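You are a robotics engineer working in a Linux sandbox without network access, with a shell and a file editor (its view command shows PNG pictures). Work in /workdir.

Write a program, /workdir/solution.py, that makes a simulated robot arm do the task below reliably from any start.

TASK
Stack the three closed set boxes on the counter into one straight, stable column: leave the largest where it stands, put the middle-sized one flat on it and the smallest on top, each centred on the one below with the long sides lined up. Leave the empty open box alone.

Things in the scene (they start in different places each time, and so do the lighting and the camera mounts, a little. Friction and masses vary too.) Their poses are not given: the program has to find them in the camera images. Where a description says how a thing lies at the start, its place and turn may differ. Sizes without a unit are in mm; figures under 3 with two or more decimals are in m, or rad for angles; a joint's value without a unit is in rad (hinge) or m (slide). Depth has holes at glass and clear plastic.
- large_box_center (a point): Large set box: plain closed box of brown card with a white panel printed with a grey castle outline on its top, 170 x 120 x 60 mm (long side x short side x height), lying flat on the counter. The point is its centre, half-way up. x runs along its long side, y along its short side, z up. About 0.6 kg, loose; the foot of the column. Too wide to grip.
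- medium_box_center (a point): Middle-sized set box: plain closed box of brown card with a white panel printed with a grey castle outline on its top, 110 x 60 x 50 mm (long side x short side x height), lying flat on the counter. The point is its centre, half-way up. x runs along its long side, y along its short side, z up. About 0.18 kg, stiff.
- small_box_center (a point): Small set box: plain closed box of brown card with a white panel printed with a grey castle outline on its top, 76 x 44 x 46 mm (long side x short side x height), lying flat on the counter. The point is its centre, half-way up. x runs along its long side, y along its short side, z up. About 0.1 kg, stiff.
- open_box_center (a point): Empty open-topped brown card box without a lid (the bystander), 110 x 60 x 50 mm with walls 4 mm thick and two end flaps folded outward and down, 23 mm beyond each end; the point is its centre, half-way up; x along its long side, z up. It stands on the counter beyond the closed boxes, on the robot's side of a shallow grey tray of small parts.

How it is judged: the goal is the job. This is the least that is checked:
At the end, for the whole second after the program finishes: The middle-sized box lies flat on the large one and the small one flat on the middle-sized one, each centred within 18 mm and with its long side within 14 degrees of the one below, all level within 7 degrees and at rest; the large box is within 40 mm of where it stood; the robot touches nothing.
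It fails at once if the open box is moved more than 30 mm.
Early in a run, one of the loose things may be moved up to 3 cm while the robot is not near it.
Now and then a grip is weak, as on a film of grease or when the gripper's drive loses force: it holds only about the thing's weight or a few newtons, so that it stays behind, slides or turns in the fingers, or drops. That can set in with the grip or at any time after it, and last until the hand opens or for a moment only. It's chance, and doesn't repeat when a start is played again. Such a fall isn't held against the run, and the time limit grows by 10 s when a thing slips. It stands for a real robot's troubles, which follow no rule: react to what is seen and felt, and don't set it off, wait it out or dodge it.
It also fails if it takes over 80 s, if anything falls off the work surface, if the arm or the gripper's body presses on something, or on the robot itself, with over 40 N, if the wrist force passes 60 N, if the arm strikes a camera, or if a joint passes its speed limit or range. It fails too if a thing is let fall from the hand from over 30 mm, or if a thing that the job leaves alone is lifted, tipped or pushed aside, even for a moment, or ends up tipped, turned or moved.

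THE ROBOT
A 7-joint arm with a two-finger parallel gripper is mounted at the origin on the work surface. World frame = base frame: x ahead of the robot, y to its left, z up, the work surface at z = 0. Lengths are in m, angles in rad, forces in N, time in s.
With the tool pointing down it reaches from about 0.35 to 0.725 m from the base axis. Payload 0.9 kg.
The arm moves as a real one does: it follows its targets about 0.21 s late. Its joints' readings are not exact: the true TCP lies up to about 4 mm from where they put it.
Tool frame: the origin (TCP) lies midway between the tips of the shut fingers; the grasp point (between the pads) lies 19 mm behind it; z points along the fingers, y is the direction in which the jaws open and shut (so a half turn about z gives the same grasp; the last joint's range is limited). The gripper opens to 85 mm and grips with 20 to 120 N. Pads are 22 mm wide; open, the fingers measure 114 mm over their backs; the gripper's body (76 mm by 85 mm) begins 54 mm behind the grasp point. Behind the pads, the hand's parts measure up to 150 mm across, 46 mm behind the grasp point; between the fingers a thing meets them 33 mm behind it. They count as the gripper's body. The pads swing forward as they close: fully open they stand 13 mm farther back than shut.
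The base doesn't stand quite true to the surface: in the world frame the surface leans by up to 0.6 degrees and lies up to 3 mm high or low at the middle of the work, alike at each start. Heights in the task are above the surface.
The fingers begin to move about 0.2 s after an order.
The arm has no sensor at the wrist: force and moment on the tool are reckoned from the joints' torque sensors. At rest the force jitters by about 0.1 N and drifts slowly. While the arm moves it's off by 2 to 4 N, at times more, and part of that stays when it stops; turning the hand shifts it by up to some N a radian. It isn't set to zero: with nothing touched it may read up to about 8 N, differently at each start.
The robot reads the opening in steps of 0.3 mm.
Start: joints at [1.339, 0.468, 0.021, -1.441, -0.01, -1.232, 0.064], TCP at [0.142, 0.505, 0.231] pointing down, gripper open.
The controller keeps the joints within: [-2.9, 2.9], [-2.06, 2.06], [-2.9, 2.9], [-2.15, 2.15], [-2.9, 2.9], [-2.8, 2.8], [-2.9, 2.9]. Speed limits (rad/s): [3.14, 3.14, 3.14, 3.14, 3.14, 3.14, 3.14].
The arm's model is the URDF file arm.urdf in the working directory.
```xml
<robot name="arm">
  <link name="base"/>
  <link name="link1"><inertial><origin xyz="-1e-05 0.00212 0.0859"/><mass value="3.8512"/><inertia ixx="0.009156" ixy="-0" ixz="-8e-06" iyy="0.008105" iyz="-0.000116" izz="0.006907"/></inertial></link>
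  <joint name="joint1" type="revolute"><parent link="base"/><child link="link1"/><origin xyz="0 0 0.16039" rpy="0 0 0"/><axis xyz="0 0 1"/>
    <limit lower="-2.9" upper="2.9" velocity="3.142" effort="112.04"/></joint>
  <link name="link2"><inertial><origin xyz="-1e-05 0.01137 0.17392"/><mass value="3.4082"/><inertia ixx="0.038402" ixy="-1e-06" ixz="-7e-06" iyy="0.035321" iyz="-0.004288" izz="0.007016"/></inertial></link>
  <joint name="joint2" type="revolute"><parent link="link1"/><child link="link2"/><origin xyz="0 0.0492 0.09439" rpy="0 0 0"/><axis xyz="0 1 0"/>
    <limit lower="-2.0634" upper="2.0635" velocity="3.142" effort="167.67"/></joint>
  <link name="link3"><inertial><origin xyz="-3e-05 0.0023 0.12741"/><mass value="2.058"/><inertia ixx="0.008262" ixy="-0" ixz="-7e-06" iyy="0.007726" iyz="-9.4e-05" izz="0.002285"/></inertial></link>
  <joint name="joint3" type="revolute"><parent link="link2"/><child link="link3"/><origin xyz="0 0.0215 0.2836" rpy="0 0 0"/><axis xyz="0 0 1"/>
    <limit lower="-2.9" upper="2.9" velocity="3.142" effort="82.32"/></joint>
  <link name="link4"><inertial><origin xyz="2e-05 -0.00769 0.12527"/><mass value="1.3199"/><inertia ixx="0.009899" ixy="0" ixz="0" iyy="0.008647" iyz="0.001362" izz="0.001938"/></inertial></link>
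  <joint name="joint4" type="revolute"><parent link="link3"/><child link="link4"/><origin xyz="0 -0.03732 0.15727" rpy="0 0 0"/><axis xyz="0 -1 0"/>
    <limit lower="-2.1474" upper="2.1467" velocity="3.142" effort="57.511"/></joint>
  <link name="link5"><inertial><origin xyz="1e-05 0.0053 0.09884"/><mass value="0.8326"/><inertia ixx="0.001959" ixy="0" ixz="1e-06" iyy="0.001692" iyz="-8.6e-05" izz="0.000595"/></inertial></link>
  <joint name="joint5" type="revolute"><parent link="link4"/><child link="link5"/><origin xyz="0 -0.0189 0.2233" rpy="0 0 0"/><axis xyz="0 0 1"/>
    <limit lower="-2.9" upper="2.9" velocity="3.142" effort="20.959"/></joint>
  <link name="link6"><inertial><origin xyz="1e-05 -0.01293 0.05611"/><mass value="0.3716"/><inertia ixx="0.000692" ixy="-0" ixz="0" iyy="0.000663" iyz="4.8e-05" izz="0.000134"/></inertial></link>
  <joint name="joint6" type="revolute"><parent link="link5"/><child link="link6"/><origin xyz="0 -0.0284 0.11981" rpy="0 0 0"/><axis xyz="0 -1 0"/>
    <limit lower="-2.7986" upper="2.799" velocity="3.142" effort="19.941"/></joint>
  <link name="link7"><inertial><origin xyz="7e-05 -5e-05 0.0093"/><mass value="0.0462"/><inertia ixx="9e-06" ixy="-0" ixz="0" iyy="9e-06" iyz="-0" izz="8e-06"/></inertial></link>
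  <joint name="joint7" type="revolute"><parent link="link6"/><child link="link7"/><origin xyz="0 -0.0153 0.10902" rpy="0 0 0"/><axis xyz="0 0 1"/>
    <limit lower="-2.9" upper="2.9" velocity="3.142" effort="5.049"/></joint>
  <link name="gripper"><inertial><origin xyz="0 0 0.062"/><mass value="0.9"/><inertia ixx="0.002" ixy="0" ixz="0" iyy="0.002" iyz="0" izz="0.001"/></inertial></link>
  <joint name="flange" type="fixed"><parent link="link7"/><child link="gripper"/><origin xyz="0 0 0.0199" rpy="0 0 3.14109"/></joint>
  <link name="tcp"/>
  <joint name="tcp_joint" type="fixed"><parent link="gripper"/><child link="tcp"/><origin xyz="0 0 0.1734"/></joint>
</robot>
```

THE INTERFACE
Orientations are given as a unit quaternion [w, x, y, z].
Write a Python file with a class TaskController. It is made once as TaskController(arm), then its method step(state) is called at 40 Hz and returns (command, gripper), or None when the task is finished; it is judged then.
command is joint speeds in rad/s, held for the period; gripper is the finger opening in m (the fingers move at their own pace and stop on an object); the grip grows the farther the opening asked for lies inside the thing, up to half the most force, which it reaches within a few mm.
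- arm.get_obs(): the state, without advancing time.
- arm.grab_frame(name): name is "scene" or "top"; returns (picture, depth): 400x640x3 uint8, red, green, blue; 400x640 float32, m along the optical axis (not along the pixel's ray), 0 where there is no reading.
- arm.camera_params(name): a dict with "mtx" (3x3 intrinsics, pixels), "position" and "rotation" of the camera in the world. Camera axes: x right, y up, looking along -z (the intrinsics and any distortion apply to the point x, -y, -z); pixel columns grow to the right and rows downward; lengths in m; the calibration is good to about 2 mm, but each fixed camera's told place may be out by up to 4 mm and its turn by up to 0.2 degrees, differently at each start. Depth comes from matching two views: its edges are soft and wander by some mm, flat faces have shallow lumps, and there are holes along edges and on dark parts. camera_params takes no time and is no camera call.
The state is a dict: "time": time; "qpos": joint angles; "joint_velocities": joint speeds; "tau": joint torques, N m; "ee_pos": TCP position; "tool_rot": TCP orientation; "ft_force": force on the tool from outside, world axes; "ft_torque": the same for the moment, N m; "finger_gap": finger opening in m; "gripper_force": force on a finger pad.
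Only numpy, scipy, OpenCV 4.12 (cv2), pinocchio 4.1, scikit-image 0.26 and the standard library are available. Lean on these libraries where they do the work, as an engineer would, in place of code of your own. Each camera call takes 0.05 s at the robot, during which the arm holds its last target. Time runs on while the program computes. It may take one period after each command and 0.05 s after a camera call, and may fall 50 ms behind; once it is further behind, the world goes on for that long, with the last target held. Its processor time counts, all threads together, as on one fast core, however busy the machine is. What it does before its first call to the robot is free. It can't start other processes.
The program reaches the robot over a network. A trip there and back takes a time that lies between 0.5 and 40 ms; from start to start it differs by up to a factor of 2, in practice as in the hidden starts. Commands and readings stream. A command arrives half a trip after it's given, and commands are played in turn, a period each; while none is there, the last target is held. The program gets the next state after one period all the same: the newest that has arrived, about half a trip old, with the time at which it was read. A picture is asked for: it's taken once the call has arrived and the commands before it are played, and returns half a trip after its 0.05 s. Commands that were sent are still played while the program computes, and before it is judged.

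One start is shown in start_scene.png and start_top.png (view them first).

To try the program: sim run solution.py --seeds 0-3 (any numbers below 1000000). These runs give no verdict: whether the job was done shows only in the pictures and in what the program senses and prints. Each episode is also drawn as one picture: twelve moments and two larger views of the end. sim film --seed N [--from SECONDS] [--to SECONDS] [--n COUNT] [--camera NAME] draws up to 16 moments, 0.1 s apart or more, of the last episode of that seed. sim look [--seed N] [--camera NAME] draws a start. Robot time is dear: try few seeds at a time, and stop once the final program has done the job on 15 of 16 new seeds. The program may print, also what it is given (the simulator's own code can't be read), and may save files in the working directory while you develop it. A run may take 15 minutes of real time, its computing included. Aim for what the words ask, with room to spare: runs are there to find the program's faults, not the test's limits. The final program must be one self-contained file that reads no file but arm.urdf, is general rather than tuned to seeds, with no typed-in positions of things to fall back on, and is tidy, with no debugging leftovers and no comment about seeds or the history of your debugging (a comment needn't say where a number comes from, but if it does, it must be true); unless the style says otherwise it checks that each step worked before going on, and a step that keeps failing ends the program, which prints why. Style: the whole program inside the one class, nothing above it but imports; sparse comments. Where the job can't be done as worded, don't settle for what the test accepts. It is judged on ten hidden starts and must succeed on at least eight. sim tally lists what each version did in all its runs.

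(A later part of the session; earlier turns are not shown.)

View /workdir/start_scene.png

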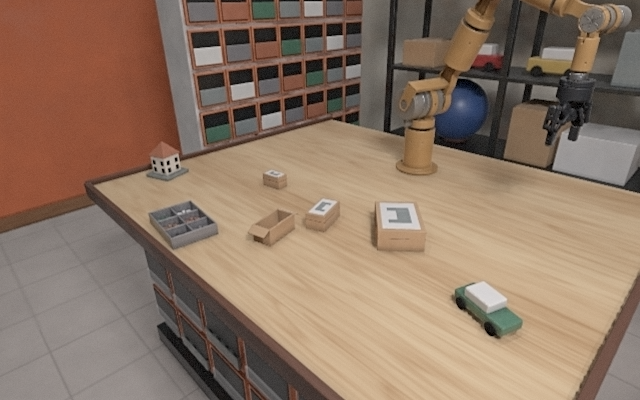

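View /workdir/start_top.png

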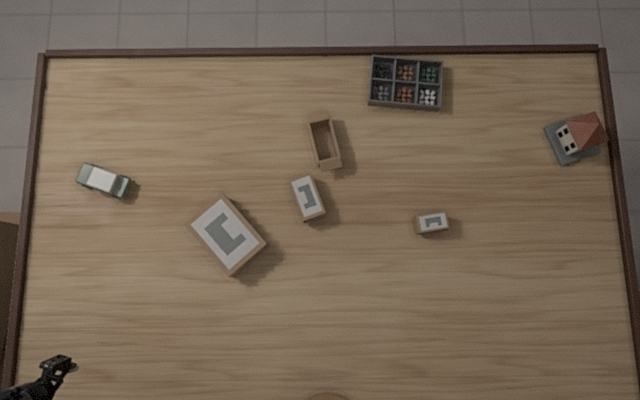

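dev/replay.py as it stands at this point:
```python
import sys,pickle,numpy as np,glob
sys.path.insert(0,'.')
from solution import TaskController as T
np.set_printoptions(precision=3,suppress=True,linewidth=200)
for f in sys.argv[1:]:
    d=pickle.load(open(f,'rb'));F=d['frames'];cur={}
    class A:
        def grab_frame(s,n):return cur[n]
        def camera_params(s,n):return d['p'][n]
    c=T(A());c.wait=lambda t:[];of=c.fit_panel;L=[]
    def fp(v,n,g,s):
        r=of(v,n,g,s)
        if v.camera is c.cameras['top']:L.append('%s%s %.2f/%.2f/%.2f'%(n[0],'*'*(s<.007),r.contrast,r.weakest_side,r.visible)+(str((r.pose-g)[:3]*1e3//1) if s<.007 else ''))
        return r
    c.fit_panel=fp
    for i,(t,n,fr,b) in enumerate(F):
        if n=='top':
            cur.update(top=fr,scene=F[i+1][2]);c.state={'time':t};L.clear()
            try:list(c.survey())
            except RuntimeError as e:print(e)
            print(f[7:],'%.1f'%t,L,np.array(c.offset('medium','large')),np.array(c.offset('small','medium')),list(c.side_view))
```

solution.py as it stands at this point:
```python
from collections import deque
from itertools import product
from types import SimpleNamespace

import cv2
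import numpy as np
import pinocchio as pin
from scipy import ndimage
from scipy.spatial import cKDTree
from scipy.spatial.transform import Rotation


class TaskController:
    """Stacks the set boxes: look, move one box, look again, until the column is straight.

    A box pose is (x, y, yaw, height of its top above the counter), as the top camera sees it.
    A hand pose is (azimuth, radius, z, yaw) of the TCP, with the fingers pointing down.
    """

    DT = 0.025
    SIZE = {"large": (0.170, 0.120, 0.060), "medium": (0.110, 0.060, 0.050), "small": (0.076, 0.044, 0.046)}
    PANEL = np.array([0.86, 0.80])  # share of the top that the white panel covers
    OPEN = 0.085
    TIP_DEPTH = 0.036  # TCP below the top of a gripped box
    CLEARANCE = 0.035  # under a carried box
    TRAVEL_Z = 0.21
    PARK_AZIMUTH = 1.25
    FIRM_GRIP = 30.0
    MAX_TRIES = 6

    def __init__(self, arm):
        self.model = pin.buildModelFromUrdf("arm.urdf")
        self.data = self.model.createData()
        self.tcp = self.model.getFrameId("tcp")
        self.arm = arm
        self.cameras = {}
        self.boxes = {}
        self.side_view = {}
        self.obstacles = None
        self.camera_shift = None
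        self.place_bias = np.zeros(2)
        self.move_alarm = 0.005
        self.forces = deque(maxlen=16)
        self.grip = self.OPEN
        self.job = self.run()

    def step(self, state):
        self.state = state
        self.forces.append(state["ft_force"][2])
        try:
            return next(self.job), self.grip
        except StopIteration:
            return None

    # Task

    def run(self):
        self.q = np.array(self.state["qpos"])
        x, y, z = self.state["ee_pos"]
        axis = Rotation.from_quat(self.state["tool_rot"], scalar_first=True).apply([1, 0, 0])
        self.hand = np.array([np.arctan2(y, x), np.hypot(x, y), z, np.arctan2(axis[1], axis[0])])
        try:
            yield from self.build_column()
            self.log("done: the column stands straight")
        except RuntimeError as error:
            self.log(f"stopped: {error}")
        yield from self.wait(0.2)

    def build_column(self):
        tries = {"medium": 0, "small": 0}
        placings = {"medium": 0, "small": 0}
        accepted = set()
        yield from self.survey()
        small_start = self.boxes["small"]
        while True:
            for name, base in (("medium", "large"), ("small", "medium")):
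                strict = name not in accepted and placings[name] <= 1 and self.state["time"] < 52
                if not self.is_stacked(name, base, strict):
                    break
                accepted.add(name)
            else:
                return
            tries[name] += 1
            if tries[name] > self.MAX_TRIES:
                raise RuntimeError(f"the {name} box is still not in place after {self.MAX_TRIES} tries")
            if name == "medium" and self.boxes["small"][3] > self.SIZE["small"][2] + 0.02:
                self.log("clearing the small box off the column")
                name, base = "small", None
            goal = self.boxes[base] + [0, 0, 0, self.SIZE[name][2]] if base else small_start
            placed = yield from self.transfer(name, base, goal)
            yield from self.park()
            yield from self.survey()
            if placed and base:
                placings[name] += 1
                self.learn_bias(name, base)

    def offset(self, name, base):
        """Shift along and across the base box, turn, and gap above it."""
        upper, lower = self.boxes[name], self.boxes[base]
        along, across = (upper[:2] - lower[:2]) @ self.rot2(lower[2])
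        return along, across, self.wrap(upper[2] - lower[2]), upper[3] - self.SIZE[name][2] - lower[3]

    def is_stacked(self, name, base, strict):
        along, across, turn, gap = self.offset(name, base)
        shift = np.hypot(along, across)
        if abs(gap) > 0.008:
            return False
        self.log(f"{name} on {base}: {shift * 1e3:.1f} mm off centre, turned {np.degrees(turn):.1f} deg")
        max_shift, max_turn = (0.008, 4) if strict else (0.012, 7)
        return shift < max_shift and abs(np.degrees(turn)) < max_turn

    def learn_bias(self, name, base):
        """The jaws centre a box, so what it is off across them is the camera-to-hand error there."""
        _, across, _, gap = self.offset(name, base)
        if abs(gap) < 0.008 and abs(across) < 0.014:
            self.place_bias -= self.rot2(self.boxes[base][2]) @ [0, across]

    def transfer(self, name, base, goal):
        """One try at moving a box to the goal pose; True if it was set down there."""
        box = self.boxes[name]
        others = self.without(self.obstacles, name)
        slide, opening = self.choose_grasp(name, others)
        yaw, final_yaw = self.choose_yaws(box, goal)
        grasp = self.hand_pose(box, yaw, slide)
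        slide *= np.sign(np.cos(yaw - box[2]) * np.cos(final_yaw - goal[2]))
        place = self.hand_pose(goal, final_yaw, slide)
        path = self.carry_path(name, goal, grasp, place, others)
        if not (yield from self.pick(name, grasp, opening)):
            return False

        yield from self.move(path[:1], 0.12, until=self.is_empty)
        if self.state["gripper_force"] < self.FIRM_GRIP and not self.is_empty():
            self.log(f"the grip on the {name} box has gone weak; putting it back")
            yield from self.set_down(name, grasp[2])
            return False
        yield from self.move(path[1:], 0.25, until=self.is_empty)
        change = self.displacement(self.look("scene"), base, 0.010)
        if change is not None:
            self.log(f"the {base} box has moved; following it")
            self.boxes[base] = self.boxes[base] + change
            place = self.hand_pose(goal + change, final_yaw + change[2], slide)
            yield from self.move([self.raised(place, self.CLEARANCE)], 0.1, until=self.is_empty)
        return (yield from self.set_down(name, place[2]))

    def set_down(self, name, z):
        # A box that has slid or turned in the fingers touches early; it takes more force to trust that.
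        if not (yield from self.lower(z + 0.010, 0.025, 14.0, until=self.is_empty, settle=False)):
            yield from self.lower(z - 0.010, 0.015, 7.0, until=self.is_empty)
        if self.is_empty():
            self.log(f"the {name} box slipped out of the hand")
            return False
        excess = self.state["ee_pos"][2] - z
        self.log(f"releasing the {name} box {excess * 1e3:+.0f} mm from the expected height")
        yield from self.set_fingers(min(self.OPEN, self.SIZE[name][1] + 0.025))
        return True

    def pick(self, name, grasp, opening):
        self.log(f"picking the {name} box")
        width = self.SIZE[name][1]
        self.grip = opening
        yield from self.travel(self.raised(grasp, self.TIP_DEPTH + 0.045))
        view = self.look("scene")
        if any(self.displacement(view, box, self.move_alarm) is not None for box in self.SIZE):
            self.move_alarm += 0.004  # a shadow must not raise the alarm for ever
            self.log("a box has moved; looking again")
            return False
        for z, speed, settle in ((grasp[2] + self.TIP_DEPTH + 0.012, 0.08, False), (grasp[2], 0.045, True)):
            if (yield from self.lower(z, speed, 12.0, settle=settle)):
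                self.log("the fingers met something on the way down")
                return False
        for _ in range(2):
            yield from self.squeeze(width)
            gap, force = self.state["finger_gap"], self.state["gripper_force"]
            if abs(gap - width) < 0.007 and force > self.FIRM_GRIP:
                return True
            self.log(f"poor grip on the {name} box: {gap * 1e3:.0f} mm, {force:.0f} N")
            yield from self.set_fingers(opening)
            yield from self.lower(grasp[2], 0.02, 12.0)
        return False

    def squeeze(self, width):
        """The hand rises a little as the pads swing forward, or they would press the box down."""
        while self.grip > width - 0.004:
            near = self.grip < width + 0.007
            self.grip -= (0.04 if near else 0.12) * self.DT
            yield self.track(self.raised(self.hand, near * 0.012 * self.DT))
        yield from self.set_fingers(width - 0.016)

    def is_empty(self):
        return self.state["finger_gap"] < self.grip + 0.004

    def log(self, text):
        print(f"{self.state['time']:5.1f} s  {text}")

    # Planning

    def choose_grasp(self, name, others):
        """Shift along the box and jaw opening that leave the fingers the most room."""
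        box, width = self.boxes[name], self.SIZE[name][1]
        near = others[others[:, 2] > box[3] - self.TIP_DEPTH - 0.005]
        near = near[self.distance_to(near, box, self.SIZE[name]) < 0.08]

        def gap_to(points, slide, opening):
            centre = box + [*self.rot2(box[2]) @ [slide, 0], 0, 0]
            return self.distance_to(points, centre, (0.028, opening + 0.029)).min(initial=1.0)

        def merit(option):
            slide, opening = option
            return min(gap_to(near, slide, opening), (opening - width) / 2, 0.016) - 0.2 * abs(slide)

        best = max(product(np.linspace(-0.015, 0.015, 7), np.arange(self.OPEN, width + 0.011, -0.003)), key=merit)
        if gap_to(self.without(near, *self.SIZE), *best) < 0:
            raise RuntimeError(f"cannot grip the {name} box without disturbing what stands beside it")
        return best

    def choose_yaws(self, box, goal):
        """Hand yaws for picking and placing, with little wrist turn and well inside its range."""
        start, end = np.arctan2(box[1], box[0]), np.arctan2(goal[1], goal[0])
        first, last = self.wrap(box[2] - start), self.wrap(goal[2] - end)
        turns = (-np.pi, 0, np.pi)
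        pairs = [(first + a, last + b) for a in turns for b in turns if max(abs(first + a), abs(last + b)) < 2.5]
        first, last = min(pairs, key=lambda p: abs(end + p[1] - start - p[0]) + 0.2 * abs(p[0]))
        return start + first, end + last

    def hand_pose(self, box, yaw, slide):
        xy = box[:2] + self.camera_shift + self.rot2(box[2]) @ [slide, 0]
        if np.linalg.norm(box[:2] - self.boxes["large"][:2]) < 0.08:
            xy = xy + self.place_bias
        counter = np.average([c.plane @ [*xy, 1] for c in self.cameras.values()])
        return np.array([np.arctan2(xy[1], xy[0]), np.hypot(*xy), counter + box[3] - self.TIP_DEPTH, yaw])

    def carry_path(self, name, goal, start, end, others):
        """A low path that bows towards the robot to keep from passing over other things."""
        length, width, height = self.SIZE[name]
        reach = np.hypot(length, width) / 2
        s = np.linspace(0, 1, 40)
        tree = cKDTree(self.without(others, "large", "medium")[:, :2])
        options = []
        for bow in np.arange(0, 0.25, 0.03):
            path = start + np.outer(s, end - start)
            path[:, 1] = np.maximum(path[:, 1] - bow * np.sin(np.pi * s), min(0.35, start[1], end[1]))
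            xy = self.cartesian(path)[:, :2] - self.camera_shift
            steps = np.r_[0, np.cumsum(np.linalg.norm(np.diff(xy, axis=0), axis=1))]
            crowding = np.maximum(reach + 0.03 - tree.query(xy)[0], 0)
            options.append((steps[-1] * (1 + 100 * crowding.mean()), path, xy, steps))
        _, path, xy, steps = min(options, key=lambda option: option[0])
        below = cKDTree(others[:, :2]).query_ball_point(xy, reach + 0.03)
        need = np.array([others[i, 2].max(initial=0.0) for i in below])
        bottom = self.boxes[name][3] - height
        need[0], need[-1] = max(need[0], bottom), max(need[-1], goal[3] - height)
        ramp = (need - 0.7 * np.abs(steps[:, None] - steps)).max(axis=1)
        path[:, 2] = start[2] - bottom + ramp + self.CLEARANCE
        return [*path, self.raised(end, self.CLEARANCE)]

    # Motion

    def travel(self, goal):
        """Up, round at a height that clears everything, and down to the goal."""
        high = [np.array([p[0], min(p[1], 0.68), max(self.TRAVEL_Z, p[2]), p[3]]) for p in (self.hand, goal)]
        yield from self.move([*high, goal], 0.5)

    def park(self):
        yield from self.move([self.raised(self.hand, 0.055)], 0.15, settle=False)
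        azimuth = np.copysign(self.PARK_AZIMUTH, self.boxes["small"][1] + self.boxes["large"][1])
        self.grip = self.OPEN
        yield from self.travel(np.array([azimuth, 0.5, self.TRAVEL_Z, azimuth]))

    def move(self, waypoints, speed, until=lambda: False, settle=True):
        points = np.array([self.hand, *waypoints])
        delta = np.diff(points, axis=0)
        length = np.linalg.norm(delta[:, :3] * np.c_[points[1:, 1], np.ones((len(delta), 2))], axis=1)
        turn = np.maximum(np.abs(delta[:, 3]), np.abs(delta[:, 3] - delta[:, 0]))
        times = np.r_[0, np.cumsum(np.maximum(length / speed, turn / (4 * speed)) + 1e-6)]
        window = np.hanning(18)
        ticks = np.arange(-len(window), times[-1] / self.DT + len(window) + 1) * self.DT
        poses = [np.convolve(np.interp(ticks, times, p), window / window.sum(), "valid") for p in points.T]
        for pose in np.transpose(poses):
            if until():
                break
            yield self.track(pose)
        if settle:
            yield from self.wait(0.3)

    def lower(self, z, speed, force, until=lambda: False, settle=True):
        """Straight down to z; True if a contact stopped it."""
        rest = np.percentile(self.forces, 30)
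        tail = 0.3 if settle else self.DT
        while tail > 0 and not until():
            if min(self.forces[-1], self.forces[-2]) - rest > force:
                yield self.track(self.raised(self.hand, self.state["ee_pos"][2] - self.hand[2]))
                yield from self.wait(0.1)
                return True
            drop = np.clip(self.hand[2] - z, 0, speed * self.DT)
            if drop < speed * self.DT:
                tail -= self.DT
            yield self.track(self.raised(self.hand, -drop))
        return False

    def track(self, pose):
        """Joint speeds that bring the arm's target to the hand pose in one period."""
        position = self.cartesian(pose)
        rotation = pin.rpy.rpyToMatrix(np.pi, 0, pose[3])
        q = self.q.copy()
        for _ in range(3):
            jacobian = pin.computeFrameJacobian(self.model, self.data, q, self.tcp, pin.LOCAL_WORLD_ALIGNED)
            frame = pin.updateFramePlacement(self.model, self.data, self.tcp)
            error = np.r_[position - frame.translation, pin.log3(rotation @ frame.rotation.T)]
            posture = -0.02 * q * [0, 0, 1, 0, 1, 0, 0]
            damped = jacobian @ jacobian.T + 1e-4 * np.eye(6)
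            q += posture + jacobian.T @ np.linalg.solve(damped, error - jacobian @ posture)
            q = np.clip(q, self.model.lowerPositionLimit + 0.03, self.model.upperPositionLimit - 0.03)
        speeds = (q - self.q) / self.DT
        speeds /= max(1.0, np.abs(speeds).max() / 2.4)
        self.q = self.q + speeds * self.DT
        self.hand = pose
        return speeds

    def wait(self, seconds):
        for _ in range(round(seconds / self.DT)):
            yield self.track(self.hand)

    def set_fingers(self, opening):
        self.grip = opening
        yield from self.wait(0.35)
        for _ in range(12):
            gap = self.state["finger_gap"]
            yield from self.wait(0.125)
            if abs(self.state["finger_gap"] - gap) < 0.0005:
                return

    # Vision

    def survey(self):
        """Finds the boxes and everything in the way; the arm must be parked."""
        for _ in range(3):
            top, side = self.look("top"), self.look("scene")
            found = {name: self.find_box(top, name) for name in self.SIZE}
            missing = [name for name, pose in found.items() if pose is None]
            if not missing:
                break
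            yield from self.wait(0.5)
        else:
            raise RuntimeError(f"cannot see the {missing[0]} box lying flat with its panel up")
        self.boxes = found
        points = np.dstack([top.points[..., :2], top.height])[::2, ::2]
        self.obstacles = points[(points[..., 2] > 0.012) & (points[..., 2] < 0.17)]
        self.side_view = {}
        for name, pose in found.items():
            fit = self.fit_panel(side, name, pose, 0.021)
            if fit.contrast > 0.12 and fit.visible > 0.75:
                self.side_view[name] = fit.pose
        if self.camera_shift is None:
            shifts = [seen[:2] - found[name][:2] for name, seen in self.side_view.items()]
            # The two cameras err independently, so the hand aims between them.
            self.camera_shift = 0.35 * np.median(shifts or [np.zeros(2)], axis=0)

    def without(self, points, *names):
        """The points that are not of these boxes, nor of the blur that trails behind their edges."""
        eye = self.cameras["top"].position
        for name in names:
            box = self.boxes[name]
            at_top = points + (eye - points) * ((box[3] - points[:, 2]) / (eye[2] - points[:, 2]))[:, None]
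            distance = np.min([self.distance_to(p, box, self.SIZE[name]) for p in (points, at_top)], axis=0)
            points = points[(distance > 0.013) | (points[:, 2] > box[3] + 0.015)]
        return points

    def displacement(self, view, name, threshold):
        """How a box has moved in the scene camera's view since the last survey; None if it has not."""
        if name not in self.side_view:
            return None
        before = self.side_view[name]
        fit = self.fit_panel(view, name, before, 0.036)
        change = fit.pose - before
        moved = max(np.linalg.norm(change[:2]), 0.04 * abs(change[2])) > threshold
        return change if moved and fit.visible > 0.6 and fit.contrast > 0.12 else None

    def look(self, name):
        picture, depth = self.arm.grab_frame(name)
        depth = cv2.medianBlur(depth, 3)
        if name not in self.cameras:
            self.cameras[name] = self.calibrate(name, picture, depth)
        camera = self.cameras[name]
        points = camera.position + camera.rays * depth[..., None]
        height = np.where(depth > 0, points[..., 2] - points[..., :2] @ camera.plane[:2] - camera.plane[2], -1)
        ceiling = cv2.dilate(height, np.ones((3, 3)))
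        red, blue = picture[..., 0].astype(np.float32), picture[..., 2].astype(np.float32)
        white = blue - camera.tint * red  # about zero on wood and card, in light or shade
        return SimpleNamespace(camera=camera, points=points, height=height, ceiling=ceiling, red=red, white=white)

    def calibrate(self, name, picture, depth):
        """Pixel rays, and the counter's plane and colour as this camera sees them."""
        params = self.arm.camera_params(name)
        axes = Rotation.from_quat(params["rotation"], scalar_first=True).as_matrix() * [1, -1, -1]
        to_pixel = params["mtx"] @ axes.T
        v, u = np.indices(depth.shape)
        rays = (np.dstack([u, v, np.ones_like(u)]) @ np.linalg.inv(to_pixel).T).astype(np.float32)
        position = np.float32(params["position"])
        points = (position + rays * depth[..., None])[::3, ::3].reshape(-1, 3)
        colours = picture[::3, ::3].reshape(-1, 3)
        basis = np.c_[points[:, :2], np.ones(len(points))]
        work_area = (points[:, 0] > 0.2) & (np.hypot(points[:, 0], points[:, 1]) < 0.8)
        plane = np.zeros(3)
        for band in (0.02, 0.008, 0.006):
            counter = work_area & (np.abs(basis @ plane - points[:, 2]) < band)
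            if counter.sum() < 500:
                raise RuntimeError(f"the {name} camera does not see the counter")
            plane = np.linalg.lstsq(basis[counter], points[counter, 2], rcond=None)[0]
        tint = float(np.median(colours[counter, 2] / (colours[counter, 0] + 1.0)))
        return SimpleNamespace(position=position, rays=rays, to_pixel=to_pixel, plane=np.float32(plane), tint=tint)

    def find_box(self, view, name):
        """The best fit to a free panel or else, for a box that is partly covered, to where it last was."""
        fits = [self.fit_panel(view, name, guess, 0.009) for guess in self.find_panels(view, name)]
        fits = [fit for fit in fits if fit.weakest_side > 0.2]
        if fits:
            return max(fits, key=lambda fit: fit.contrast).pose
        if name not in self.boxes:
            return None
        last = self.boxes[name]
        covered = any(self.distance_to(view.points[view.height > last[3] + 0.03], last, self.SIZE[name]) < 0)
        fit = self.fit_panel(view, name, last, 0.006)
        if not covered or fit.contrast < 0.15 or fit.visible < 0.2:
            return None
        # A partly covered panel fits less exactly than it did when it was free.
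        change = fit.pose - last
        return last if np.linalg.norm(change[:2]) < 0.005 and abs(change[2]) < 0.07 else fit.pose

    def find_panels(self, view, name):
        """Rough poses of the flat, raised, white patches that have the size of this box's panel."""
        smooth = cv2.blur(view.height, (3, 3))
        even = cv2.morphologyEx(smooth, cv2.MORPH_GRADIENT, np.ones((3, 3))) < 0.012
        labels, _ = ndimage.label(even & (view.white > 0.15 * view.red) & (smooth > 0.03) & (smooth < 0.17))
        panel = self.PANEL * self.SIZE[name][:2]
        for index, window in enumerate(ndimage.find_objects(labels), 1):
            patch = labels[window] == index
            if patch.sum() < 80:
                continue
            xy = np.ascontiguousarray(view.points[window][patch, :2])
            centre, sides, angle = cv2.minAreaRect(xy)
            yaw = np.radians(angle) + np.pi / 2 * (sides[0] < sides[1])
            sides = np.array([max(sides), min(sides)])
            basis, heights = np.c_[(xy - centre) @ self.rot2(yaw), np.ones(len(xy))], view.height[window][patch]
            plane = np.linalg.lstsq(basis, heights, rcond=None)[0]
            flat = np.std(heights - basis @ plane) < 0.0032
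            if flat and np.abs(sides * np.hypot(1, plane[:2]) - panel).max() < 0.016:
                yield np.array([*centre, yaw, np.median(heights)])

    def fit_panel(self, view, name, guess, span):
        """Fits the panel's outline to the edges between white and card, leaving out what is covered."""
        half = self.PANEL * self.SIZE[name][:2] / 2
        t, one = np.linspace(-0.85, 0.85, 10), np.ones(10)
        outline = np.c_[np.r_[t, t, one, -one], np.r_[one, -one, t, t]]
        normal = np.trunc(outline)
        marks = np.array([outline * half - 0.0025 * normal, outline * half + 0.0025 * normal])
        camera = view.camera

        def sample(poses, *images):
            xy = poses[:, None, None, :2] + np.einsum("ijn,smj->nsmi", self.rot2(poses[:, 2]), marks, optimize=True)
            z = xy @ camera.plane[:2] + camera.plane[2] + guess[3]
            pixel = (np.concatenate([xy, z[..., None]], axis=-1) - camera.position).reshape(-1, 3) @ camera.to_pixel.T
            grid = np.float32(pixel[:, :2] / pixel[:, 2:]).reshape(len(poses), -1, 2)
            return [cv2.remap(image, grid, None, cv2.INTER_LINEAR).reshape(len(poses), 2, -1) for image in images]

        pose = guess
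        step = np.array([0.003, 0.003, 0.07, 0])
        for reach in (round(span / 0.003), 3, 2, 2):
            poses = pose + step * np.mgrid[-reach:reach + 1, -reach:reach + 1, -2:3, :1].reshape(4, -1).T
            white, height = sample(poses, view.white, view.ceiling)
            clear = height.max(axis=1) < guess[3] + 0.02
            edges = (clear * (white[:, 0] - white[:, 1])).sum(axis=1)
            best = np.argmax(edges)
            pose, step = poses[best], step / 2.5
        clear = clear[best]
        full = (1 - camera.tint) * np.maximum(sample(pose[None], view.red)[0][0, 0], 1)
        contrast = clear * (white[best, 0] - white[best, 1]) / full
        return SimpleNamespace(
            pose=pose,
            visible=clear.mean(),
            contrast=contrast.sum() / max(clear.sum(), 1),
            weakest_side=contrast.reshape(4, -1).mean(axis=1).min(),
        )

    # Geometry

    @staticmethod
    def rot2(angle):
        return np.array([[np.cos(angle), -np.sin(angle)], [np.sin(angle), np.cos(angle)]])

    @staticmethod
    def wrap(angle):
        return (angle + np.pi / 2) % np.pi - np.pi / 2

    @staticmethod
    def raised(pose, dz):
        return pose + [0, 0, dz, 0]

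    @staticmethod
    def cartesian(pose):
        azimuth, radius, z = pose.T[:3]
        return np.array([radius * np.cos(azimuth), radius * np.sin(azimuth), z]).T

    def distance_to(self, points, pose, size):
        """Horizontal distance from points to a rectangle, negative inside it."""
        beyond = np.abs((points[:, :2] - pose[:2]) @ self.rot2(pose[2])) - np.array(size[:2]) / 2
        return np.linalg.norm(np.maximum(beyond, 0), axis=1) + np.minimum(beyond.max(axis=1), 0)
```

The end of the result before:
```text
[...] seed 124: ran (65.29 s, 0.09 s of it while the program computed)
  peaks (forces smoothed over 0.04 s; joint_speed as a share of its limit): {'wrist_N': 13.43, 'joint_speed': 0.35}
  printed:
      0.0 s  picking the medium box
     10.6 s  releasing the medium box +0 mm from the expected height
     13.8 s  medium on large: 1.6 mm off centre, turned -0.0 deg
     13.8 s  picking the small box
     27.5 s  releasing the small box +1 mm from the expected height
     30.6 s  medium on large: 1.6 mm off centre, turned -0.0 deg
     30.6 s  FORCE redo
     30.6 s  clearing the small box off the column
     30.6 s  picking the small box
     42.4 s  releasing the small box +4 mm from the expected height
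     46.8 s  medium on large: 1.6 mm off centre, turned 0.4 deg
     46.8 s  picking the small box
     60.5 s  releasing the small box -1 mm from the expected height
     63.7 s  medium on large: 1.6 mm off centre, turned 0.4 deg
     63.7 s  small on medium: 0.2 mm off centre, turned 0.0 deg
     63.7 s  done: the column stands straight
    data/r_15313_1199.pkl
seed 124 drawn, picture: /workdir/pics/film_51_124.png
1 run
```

```bash
cd /workdir; python3 - <<'E'
s=open('solution.py').read()
def rep(a,b):
    global s
    assert a in s,a
    s=s.replace(a,b)
rep("if fit.weakest_side > 0.2]","if fit.weakest_side > 0.2 or (0.6 < fit.visible < 0.9 and fit.contrast > 0.3)]")
rep("The best fit to a free panel or else, for a box that is partly covered, to where it last was.","The best fit to a panel in view or else, for a box that is mostly covered, to where it last was.")
rep("""        self.arm = arm
""","""        self.arm = arm
        self.state = self.q = self.hand = None
""")
open('solution.py','w').write(s)
E
awk 'length>120' solution.py; python3 dev/replay.py old/r_14* old/r_15047_240.pkl data/r_* | grep -e "m\*" -e cannot -e 047_240| cut -c1-190
sim run solution.py --seeds 1000-1007
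```

```text
4775_2328.pkl 30.1 ['l 0.53/0.14/0.82', 'm* 0.30/0.00/0.50[ -4.   0. -18.]', 's 0.49/0.47/1.00'] [-0.002  0.004 -0.007 -0.001] [ 0.003  0.    -0.01  -0.001] ['small']
4784_293.pkl 44.1 ['l 0.49/0.07/0.80', 'm* 0.31/0.00/0.72[ -3.  -1. -36.]', 's 0.47/0.41/1.00'] [ 0.001 -0.001  0.009 -0.001] [-0.004 -0.001  0.009 -0.   ] ['large', 'medium', 'small']
4875_1535.pkl 27.8 ['l 0.56/0.54/1.00', 'm* 0.45/0.00/0.50[-3. -1. 44.]', 's 0.53/0.41/1.00'] [-0.002  0.003  0.008 -0.001] [ 0.     0.    -0.016  0.001] ['small']
4876_5032.pkl 26.3 ['l 0.58/0.55/1.00', 'm* 0.35/0.00/0.70[ -2.   0. -30.]', 's 0.54/0.47/1.00'] [-0.     0.003  0.004 -0.001] [-0.004 -0.    -0.007 -0.   ] ['small']
4882_432.pkl 35.0 ['l 0.50/0.12/0.82', 'm* 0.38/0.00/0.33[ -2.   0. -29.]', 's 0.48/0.43/1.00'] [ 0.003  0.003  0.001 -0.   ] [ 0.002 -0.    -0.018  0.   ] ['small']
4883_194.pkl 34.1 ['l 0.52/0.49/1.00', 'm* 0.44/0.03/0.38[ 0.  0. 28.]', 's 0.45/0.42/1.00'] [ 0.001  0.002 -0.002  0.   ] [-0.001  0.    -0.012 -0.001] ['medium', 'small']
4902_911.pkl 27.4 ['l 0.58/0.22/0.85', 'm* 0.41/0.04/0.47[ -1.   0. -18.]', 's 0.51/0.44/1.00'] [-0.001  0.004  0.001 -0.001] [-0.004  0.    -0.016  0.   ] ['large', 'small']
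4903_224.pkl 29.1 ['l 0.44/0.11/0.82', 'm* 0.30/0.00/0.57[-1.  0.  8.]', 's 0.44/0.38/1.00'] [-0.002  0.002  0.001  0.   ] [-0. -0. -0.  0.] ['small']
4914_585.pkl 32.5 ['l 0.53/0.48/1.00', 'm* 0.38/0.00/0.35[ -1.   0. -12.]', 's 0.49/0.44/1.00'] [-0.    -0.002  0.001  0.   ] [-0.004  0.    -0.01  -0.001] ['small']
4932_1003.pkl 45.6 ['l 0.49/0.05/0.70', 'm* 0.38/0.03/0.55[-1.  0.  0.]', 's 0.53/0.49/1.00'] [ 0.001  0.007 -0.008 -0.001] [ 0.    -0.     0.006  0.001] ['small']
5047_240.pkl 0.0 ['l 0.51/0.46/1.00', 'm 0.50/0.48/1.00', 's 0.49/0.47/1.00'] [ 0.401  0.343  1.054 -0.061] [-0.272  0.004 -0.531 -0.048] ['large', 'medium', 'small']
cannot see the small box lying flat with its panel up
cannot see the small box lying flat with its panel up
cannot see the small box lying flat with its panel up
15204_911.pkl 36.8 ['l 0.55/0.37/0.93', 'm* 0.42/0.00/0.62[-2.  1.  4.]', 's 0.51/0.43/1.00'] [-0.001  0.005  0.009 -0.002] [-0.001  0.001 -0.013  0.001] ['small']
15205_1535.pkl 36.5 ['l 0.54/0.44/0.95', 'm* 0.39/0.01/0.50[-4. -1. 51.]', 's 0.54/0.47/1.00'] [ 0.     0.002 -0.02  -0.001] [ 0.     0.001 -0.01   0.   ] ['small']
15212_585.pkl 41.9 ['l 0.52/0.46/1.00', 'm* 0.39/0.01/0.33[  0.  -2. -56.]', 's 0.50/0.45/1.00'] [ 0.    -0.003 -0.003 -0.001] [-0.004  0.001  0.    -0.   ] ['small']
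15313_1199.pkl 30.6 ['l 0.47/0.08/0.68', 'm* 0.33/0.01/0.50[-5.  0. 29.]', 's 0.48/0.38/1.00'] [ 0.001 -0.001  0.001 -0.001] [-0.     0.001 -0.005  0.   ] ['small']
15313_1199.pkl 63.7 ['l 0.49/0.09/0.62', 'm* 0.37/0.02/0.45[-3.  0. 16.]', 's 0.47/0.39/1.00'] [ 0.001 -0.002  0.005 -0.   ] [ 0.    -0.     0.001 -0.   ] ['small']
seed 1000: ran (32.38 s, 0.08 s of it while the program computed)
  peaks (forces smoothed over 0.04 s; joint_speed as a share of its limit): {'wrist_N': 15.64, 'joint_speed': 0.3}
  printed:
      0.0 s  picking the medium box
      4.9 s  poor grip on the medium box: 60 mm, 18 N
     13.9 s  releasing the medium box +3 mm from the expected height
     16.9 s  medium on large: 0.9 mm off centre, turned -0.9 deg
     16.9 s  picking the small box
     27.8 s  releasing the small box +2 mm from the expected height
     30.8 s  medium on large: 1.4 mm off centre, turned -1.0 deg
     30.8 s  small on medium: 0.5 mm off centre, turned 0.2 deg
     30.8 s  done: the column stands straight
seed 1001: ran (50.82 s, 0.06 s of it while the program computed)
  peaks (forces smoothed over 0.04 s; joint_speed as a share of its limit): {'wrist_N': 11.92, 'joint_speed': 0.43}
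  printed:
      0.0 s  picking the medium box
      2.9 s  a box has moved; looking again
      5.8 s  picking the medium box
     16.3 s  releasing the medium box +1 mm from the expected height
     20.4 s  medium on large: 5.9 mm off centre, turned -0.0 deg
     20.4 s  picking the small box
     32.0 s  releasing the small box +1 mm from the expected height
     36.0 s  medium on large: 5.9 mm off centre, turned -0.2 deg
     36.0 s  small on medium: 9.3 mm off centre, turned -0.6 deg
     36.0 s  picking the small box
     45.7 s  releasing the small box +2 mm from the expected height
     49.2 s  medium on large: 6.2 mm off centre, turned 0.3 deg
     49.2 s  small on medium: 0.1 mm off centre, turned 0.3 deg
     49.2 s  done: the column stands straight
seed 1002: ran (37.43 s, 0.07 s of it while the program computed)
  peaks (forces smoothed over 0.04 s; joint_speed as a share of its limit): {'wrist_N': 14.33, 'joint_speed': 0.36}
  printed:
      0.0 s  picking the medium box
      2.7 s  a box has moved; looking again
      5.8 s  picking the medium box
     16.8 s  releasing the medium box -3 mm from the expected height
     20.0 s  medium on large: 7.2 mm off centre, turned 0.1 deg
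     20.0 s  picking the small box
     32.6 s  releasing the small box -2 mm from the expected height
     35.8 s  medium on large: 9.4 mm off centre, turned -0.5 deg
     35.8 s  small on medium: 5.7 mm off centre, turned 0.0 deg
     35.8 s  done: the column stands straight
seed 1003: ran (42.84 s)
  peaks (forces smoothed over 0.04 s; joint_speed as a share of its limit): {'wrist_N': 19.06, 'joint_speed': 0.42}
  printed:
      0.0 s  picking the medium box
      4.8 s  poor grip on the medium box: 60 mm, 22 N
      6.8 s  poor grip on the medium box: 60 mm, 25 N
     11.8 s  picking the medium box
     23.6 s  releasing the medium box +2 mm from the expected height
     27.2 s  medium on large: 2.0 mm off centre, turned -1.1 deg
     27.2 s  picking the small box
     37.8 s  releasing the small box +2 mm from the expected height
     41.2 s  medium on large: 2.0 mm off centre, turned -1.0 deg
     41.2 s  small on medium: 3.1 mm off centre, turned -1.0 deg
     41.2 s  done: the column stands straight
seed 1004: ran (31.61 s, 0.06 s of it while the program computed)
  peaks (forces smoothed over 0.04 s; joint_speed as a share of its limit): {'wrist_N': 12.56, 'joint_speed': 0.44}
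  printed:
      0.0 s  picking the medium box
     10.7 s  releasing the medium box +1 mm from the expected height
     14.6 s  medium on large: 5.2 mm off centre, turned -0.9 deg
     14.6 s  picking the small box
     26.8 s  releasing the small box +1 mm from the expected height
     30.0 s  medium on large: 5.6 mm off centre, turned -0.3 deg
     30.0 s  small on medium: 2.6 mm off centre, turned -0.6 deg
     30.0 s  done: the column stands straight
seed 1005: ran (49.62 s, 0.06 s of it while the program computed)
  peaks (forces smoothed over 0.04 s; joint_speed as a share of its limit): {'wrist_N': 13.85, 'joint_speed': 0.49}
  printed:
      0.0 s  picking the medium box
      2.9 s  a box has moved; looking again
      6.2 s  picking the medium box
     17.5 s  releasing the medium box +1 mm from the expected height
     20.5 s  medium on large: 8.7 mm off centre, turned -0.6 deg
     20.5 s  picking the medium box
     29.0 s  releasing the medium box +1 mm from the expected height
     32.0 s  medium on large: 1.5 mm off centre, turned 0.3 deg
     32.0 s  picking the small box
     45.0 s  releasing the small box +2 mm from the expected height
     48.0 s  medium on large: 1.5 mm off centre, turned 0.4 deg
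     48.0 s  small on medium: 5.4 mm off centre, turned 0.1 deg
     48.0 s  done: the column stands straight
seed 1006: ran (36.97 s, 0.07 s of it while the program computed)
  peaks (forces smoothed over 0.04 s; joint_speed as a share of its limit): {'wrist_N': 14.9, 'joint_speed': 0.38}
  printed:
      0.0 s  picking the medium box
      2.1 s  a box has moved; looking again
      5.7 s  picking the medium box
     17.2 s  releasing the medium box +1 mm from the expected height
     21.4 s  medium on large: 7.5 mm off centre, turned -0.4 deg
     21.4 s  picking the small box
     31.7 s  releasing the small box +1 mm from the expected height
     35.3 s  medium on large: 7.5 mm off centre, turned -0.4 deg
     35.3 s  small on medium: 1.6 mm off centre, turned -0.5 deg
     35.3 s  done: the column stands straight
seed 1007: ran (30.94 s, 0.07 s of it while the program computed)
  peaks (forces smoothed over 0.04 s; joint_speed as a share of its limit): {'wrist_N': 22.67, 'joint_speed': 0.33}
  printed:
      0.0 s  picking the medium box
     11.2 s  releasing the medium box +2 mm from the expected height
     15.1 s  medium on large: 2.3 mm off centre, turned -0.2 deg
     15.1 s  picking the small box
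     25.5 s  releasing the small box +3 mm from the expected height
     29.3 s  medium on large: 1.7 mm off centre, turned -0.1 deg
     29.3 s  small on medium: 5.3 mm off centre, turned -0.1 deg
     29.3 s  done: the column stands straight
seed 1000 drawn, picture: /workdir/pics/film_59_1000.png
seed 1001 drawn, picture: /workdir/pics/film_59_1001.png
seed 1002 drawn, picture: /workdir/pics/film_59_1002.png
seed 1003 drawn, picture: /workdir/pics/film_59_1003.png
seed 1004 drawn, picture: /workdir/pics/film_59_1004.png
seed 1005 drawn, picture: /workdir/pics/film_59_1005.png
seed 1006 drawn, picture: /workdir/pics/film_59_1006.png
seed 1007 drawn, picture: /workdir/pics/film_59_1007.png
8 run
```

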